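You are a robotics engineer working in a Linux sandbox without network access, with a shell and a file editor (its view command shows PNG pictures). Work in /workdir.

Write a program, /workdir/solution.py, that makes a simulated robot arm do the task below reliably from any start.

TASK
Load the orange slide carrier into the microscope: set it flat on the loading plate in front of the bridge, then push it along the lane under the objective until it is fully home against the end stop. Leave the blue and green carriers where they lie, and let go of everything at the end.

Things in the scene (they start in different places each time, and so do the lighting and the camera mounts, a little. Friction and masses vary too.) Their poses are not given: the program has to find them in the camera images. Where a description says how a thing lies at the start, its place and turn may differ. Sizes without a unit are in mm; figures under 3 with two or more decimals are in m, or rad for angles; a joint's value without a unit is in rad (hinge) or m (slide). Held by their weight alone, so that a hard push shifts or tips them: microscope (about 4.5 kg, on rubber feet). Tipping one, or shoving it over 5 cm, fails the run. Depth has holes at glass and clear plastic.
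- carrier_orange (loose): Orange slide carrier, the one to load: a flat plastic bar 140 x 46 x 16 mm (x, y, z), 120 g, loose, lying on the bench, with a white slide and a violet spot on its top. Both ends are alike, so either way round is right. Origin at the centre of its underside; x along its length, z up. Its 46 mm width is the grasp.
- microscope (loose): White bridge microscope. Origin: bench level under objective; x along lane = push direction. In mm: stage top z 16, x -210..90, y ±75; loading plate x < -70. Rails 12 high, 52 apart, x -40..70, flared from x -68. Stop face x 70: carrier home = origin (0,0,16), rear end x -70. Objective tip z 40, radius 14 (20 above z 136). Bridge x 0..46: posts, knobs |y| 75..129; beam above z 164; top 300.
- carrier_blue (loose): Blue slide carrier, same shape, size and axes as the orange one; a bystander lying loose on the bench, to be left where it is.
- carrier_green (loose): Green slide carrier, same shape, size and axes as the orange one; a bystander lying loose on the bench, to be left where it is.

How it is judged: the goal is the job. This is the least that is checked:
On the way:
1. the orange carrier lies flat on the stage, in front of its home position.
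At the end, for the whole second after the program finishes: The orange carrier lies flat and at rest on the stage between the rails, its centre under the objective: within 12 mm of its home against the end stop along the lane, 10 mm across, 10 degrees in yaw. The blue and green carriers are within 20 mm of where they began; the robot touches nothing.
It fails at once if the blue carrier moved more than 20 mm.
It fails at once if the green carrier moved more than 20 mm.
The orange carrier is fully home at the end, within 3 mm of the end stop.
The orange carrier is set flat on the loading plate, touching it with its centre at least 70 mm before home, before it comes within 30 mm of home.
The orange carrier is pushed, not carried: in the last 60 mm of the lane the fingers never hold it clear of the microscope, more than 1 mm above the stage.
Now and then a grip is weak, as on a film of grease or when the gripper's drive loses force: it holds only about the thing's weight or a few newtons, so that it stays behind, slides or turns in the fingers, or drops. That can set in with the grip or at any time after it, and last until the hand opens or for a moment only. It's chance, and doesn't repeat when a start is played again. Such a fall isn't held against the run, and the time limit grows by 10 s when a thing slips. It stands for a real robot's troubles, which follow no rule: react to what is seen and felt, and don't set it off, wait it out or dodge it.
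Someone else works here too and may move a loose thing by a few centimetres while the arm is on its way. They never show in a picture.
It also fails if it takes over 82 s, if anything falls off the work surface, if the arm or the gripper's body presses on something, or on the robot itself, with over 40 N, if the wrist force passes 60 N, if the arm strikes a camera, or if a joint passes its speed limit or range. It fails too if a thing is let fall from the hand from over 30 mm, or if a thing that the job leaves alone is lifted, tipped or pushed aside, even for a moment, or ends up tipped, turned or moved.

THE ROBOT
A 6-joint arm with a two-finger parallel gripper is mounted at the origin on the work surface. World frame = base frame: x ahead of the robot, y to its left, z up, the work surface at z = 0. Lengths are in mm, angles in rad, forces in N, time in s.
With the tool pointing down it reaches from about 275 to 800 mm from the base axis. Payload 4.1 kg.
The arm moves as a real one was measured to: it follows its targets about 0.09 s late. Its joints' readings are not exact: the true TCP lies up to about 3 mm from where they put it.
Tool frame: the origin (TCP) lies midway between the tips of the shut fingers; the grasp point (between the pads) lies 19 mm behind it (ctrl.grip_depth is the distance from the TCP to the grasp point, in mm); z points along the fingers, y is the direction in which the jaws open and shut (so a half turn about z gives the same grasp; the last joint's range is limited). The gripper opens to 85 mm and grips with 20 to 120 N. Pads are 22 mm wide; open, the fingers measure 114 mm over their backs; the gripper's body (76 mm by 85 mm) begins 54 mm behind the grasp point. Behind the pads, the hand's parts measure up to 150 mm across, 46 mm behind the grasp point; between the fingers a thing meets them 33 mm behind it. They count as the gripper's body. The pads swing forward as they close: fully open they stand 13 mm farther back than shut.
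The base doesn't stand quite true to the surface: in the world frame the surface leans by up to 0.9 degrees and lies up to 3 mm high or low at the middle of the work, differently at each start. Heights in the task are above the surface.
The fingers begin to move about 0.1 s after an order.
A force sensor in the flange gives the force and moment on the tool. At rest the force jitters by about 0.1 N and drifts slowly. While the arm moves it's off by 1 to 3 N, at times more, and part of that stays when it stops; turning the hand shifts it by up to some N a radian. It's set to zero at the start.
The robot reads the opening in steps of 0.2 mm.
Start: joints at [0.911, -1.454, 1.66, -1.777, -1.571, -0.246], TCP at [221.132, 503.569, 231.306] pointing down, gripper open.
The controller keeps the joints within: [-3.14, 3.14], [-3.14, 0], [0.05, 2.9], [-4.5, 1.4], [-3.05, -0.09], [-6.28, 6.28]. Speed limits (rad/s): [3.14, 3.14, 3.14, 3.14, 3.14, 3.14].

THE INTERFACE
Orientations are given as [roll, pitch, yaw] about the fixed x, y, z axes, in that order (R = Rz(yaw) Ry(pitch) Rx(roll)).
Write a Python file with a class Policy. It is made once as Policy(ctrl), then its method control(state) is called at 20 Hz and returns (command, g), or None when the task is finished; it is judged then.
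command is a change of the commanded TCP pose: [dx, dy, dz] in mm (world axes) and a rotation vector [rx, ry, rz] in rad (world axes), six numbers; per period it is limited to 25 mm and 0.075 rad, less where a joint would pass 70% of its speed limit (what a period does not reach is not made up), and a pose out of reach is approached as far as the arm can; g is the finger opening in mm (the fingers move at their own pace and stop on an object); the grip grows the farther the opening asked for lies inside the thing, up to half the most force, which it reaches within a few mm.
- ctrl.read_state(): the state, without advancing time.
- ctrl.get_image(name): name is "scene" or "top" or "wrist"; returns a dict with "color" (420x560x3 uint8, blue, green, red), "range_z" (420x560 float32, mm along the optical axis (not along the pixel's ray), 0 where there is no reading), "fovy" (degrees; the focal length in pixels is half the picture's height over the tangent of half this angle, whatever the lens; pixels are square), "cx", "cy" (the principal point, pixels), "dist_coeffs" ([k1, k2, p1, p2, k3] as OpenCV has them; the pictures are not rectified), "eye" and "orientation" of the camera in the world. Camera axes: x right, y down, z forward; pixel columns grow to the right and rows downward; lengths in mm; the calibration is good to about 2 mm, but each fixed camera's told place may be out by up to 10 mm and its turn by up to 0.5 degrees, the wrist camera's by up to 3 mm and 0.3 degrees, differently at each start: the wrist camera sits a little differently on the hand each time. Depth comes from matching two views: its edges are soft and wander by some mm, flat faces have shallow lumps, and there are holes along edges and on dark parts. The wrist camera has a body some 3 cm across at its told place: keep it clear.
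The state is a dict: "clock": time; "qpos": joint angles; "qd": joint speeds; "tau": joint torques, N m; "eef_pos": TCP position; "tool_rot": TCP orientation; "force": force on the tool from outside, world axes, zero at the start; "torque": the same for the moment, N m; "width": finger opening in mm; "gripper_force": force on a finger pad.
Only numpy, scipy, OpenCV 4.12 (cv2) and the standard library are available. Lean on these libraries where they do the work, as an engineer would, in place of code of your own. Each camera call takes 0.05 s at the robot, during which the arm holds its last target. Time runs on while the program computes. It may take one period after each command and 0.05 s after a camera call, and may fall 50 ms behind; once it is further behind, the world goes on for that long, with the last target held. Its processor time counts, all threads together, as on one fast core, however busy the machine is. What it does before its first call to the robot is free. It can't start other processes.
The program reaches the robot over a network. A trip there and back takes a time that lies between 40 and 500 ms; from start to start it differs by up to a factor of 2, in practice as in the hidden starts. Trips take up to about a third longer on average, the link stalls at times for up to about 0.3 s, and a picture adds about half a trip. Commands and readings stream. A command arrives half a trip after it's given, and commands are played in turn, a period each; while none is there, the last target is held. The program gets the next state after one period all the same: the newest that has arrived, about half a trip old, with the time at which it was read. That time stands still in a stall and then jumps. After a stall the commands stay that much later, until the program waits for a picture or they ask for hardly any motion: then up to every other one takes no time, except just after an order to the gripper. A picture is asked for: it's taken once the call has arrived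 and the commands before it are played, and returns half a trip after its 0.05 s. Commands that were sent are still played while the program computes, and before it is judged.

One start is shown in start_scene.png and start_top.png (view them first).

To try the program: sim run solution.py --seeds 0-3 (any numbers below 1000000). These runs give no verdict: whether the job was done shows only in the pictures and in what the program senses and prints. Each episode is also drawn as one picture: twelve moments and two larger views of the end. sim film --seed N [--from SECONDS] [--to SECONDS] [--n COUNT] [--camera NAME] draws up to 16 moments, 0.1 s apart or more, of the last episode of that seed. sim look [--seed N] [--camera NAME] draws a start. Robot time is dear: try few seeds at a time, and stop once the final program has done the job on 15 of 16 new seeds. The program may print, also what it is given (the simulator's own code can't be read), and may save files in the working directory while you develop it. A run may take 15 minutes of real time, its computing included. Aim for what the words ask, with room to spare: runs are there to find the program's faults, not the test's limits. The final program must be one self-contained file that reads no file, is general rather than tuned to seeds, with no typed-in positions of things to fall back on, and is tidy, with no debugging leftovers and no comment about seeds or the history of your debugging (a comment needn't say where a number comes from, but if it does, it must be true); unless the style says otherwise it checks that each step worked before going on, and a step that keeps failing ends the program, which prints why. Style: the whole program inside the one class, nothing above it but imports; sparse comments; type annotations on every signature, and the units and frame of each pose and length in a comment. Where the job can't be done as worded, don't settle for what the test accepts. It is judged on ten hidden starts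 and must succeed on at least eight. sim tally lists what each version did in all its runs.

View /workdir/start_scene.png

View /workdir/start_top.png

```bash
cd /workdir; ls -la; sim --help; sim run --help; sim look --help; sim film --help; nproc; python3 -V
```

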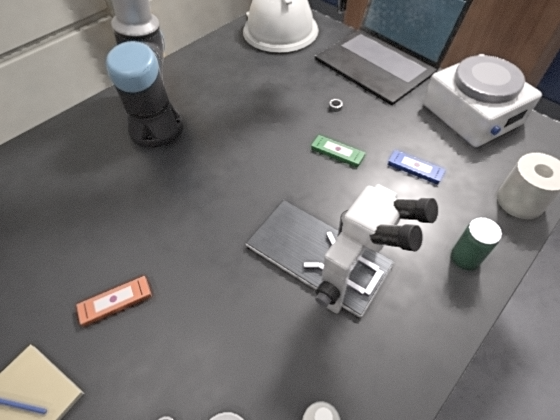

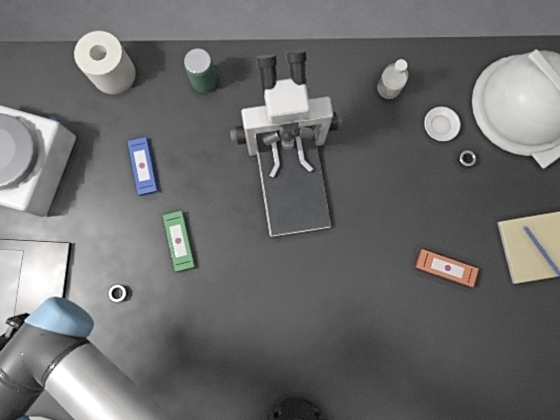

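```text
total 624
drwxr-xr-x  3 agent agent   4096 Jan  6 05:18 .
drwxr-xr-x 23 root  root    4096 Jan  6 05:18 ..
drwxr-xr-x  2 agent agent   4096 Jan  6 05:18 pics
-rw-r--r--  1 agent agent 315167 Jan  1  1970 start_scene.png
-rw-r--r--  1 agent agent 308717 Jan  1  1970 start_top.png
usage: sim [-h] {run,look,film,tally} ...

positional arguments:
  {run,look,film,tally}

options:
  -h, --help            show this help message and exit
usage: sim run [-h] [--seeds SEEDS] [--film] program

positional arguments:
  program

options:
  -h, --help     show this help message and exit
  --seeds SEEDS
  --film
usage: sim look [-h] [--seed SEED] [--camera CAMERA]

options:
  -h, --help       show this help message and exit
  --seed SEED
  --camera CAMERA
usage: sim film [-h] [--seed SEED] [--from START] [--to STOP] [--n N]
                [--camera CAMERA]

options:
  -h, --help       show this help message and exit
  --seed SEED
  --from START
  --to STOP
  --n N
  --camera CAMERA
4
Python 3.13.15
```

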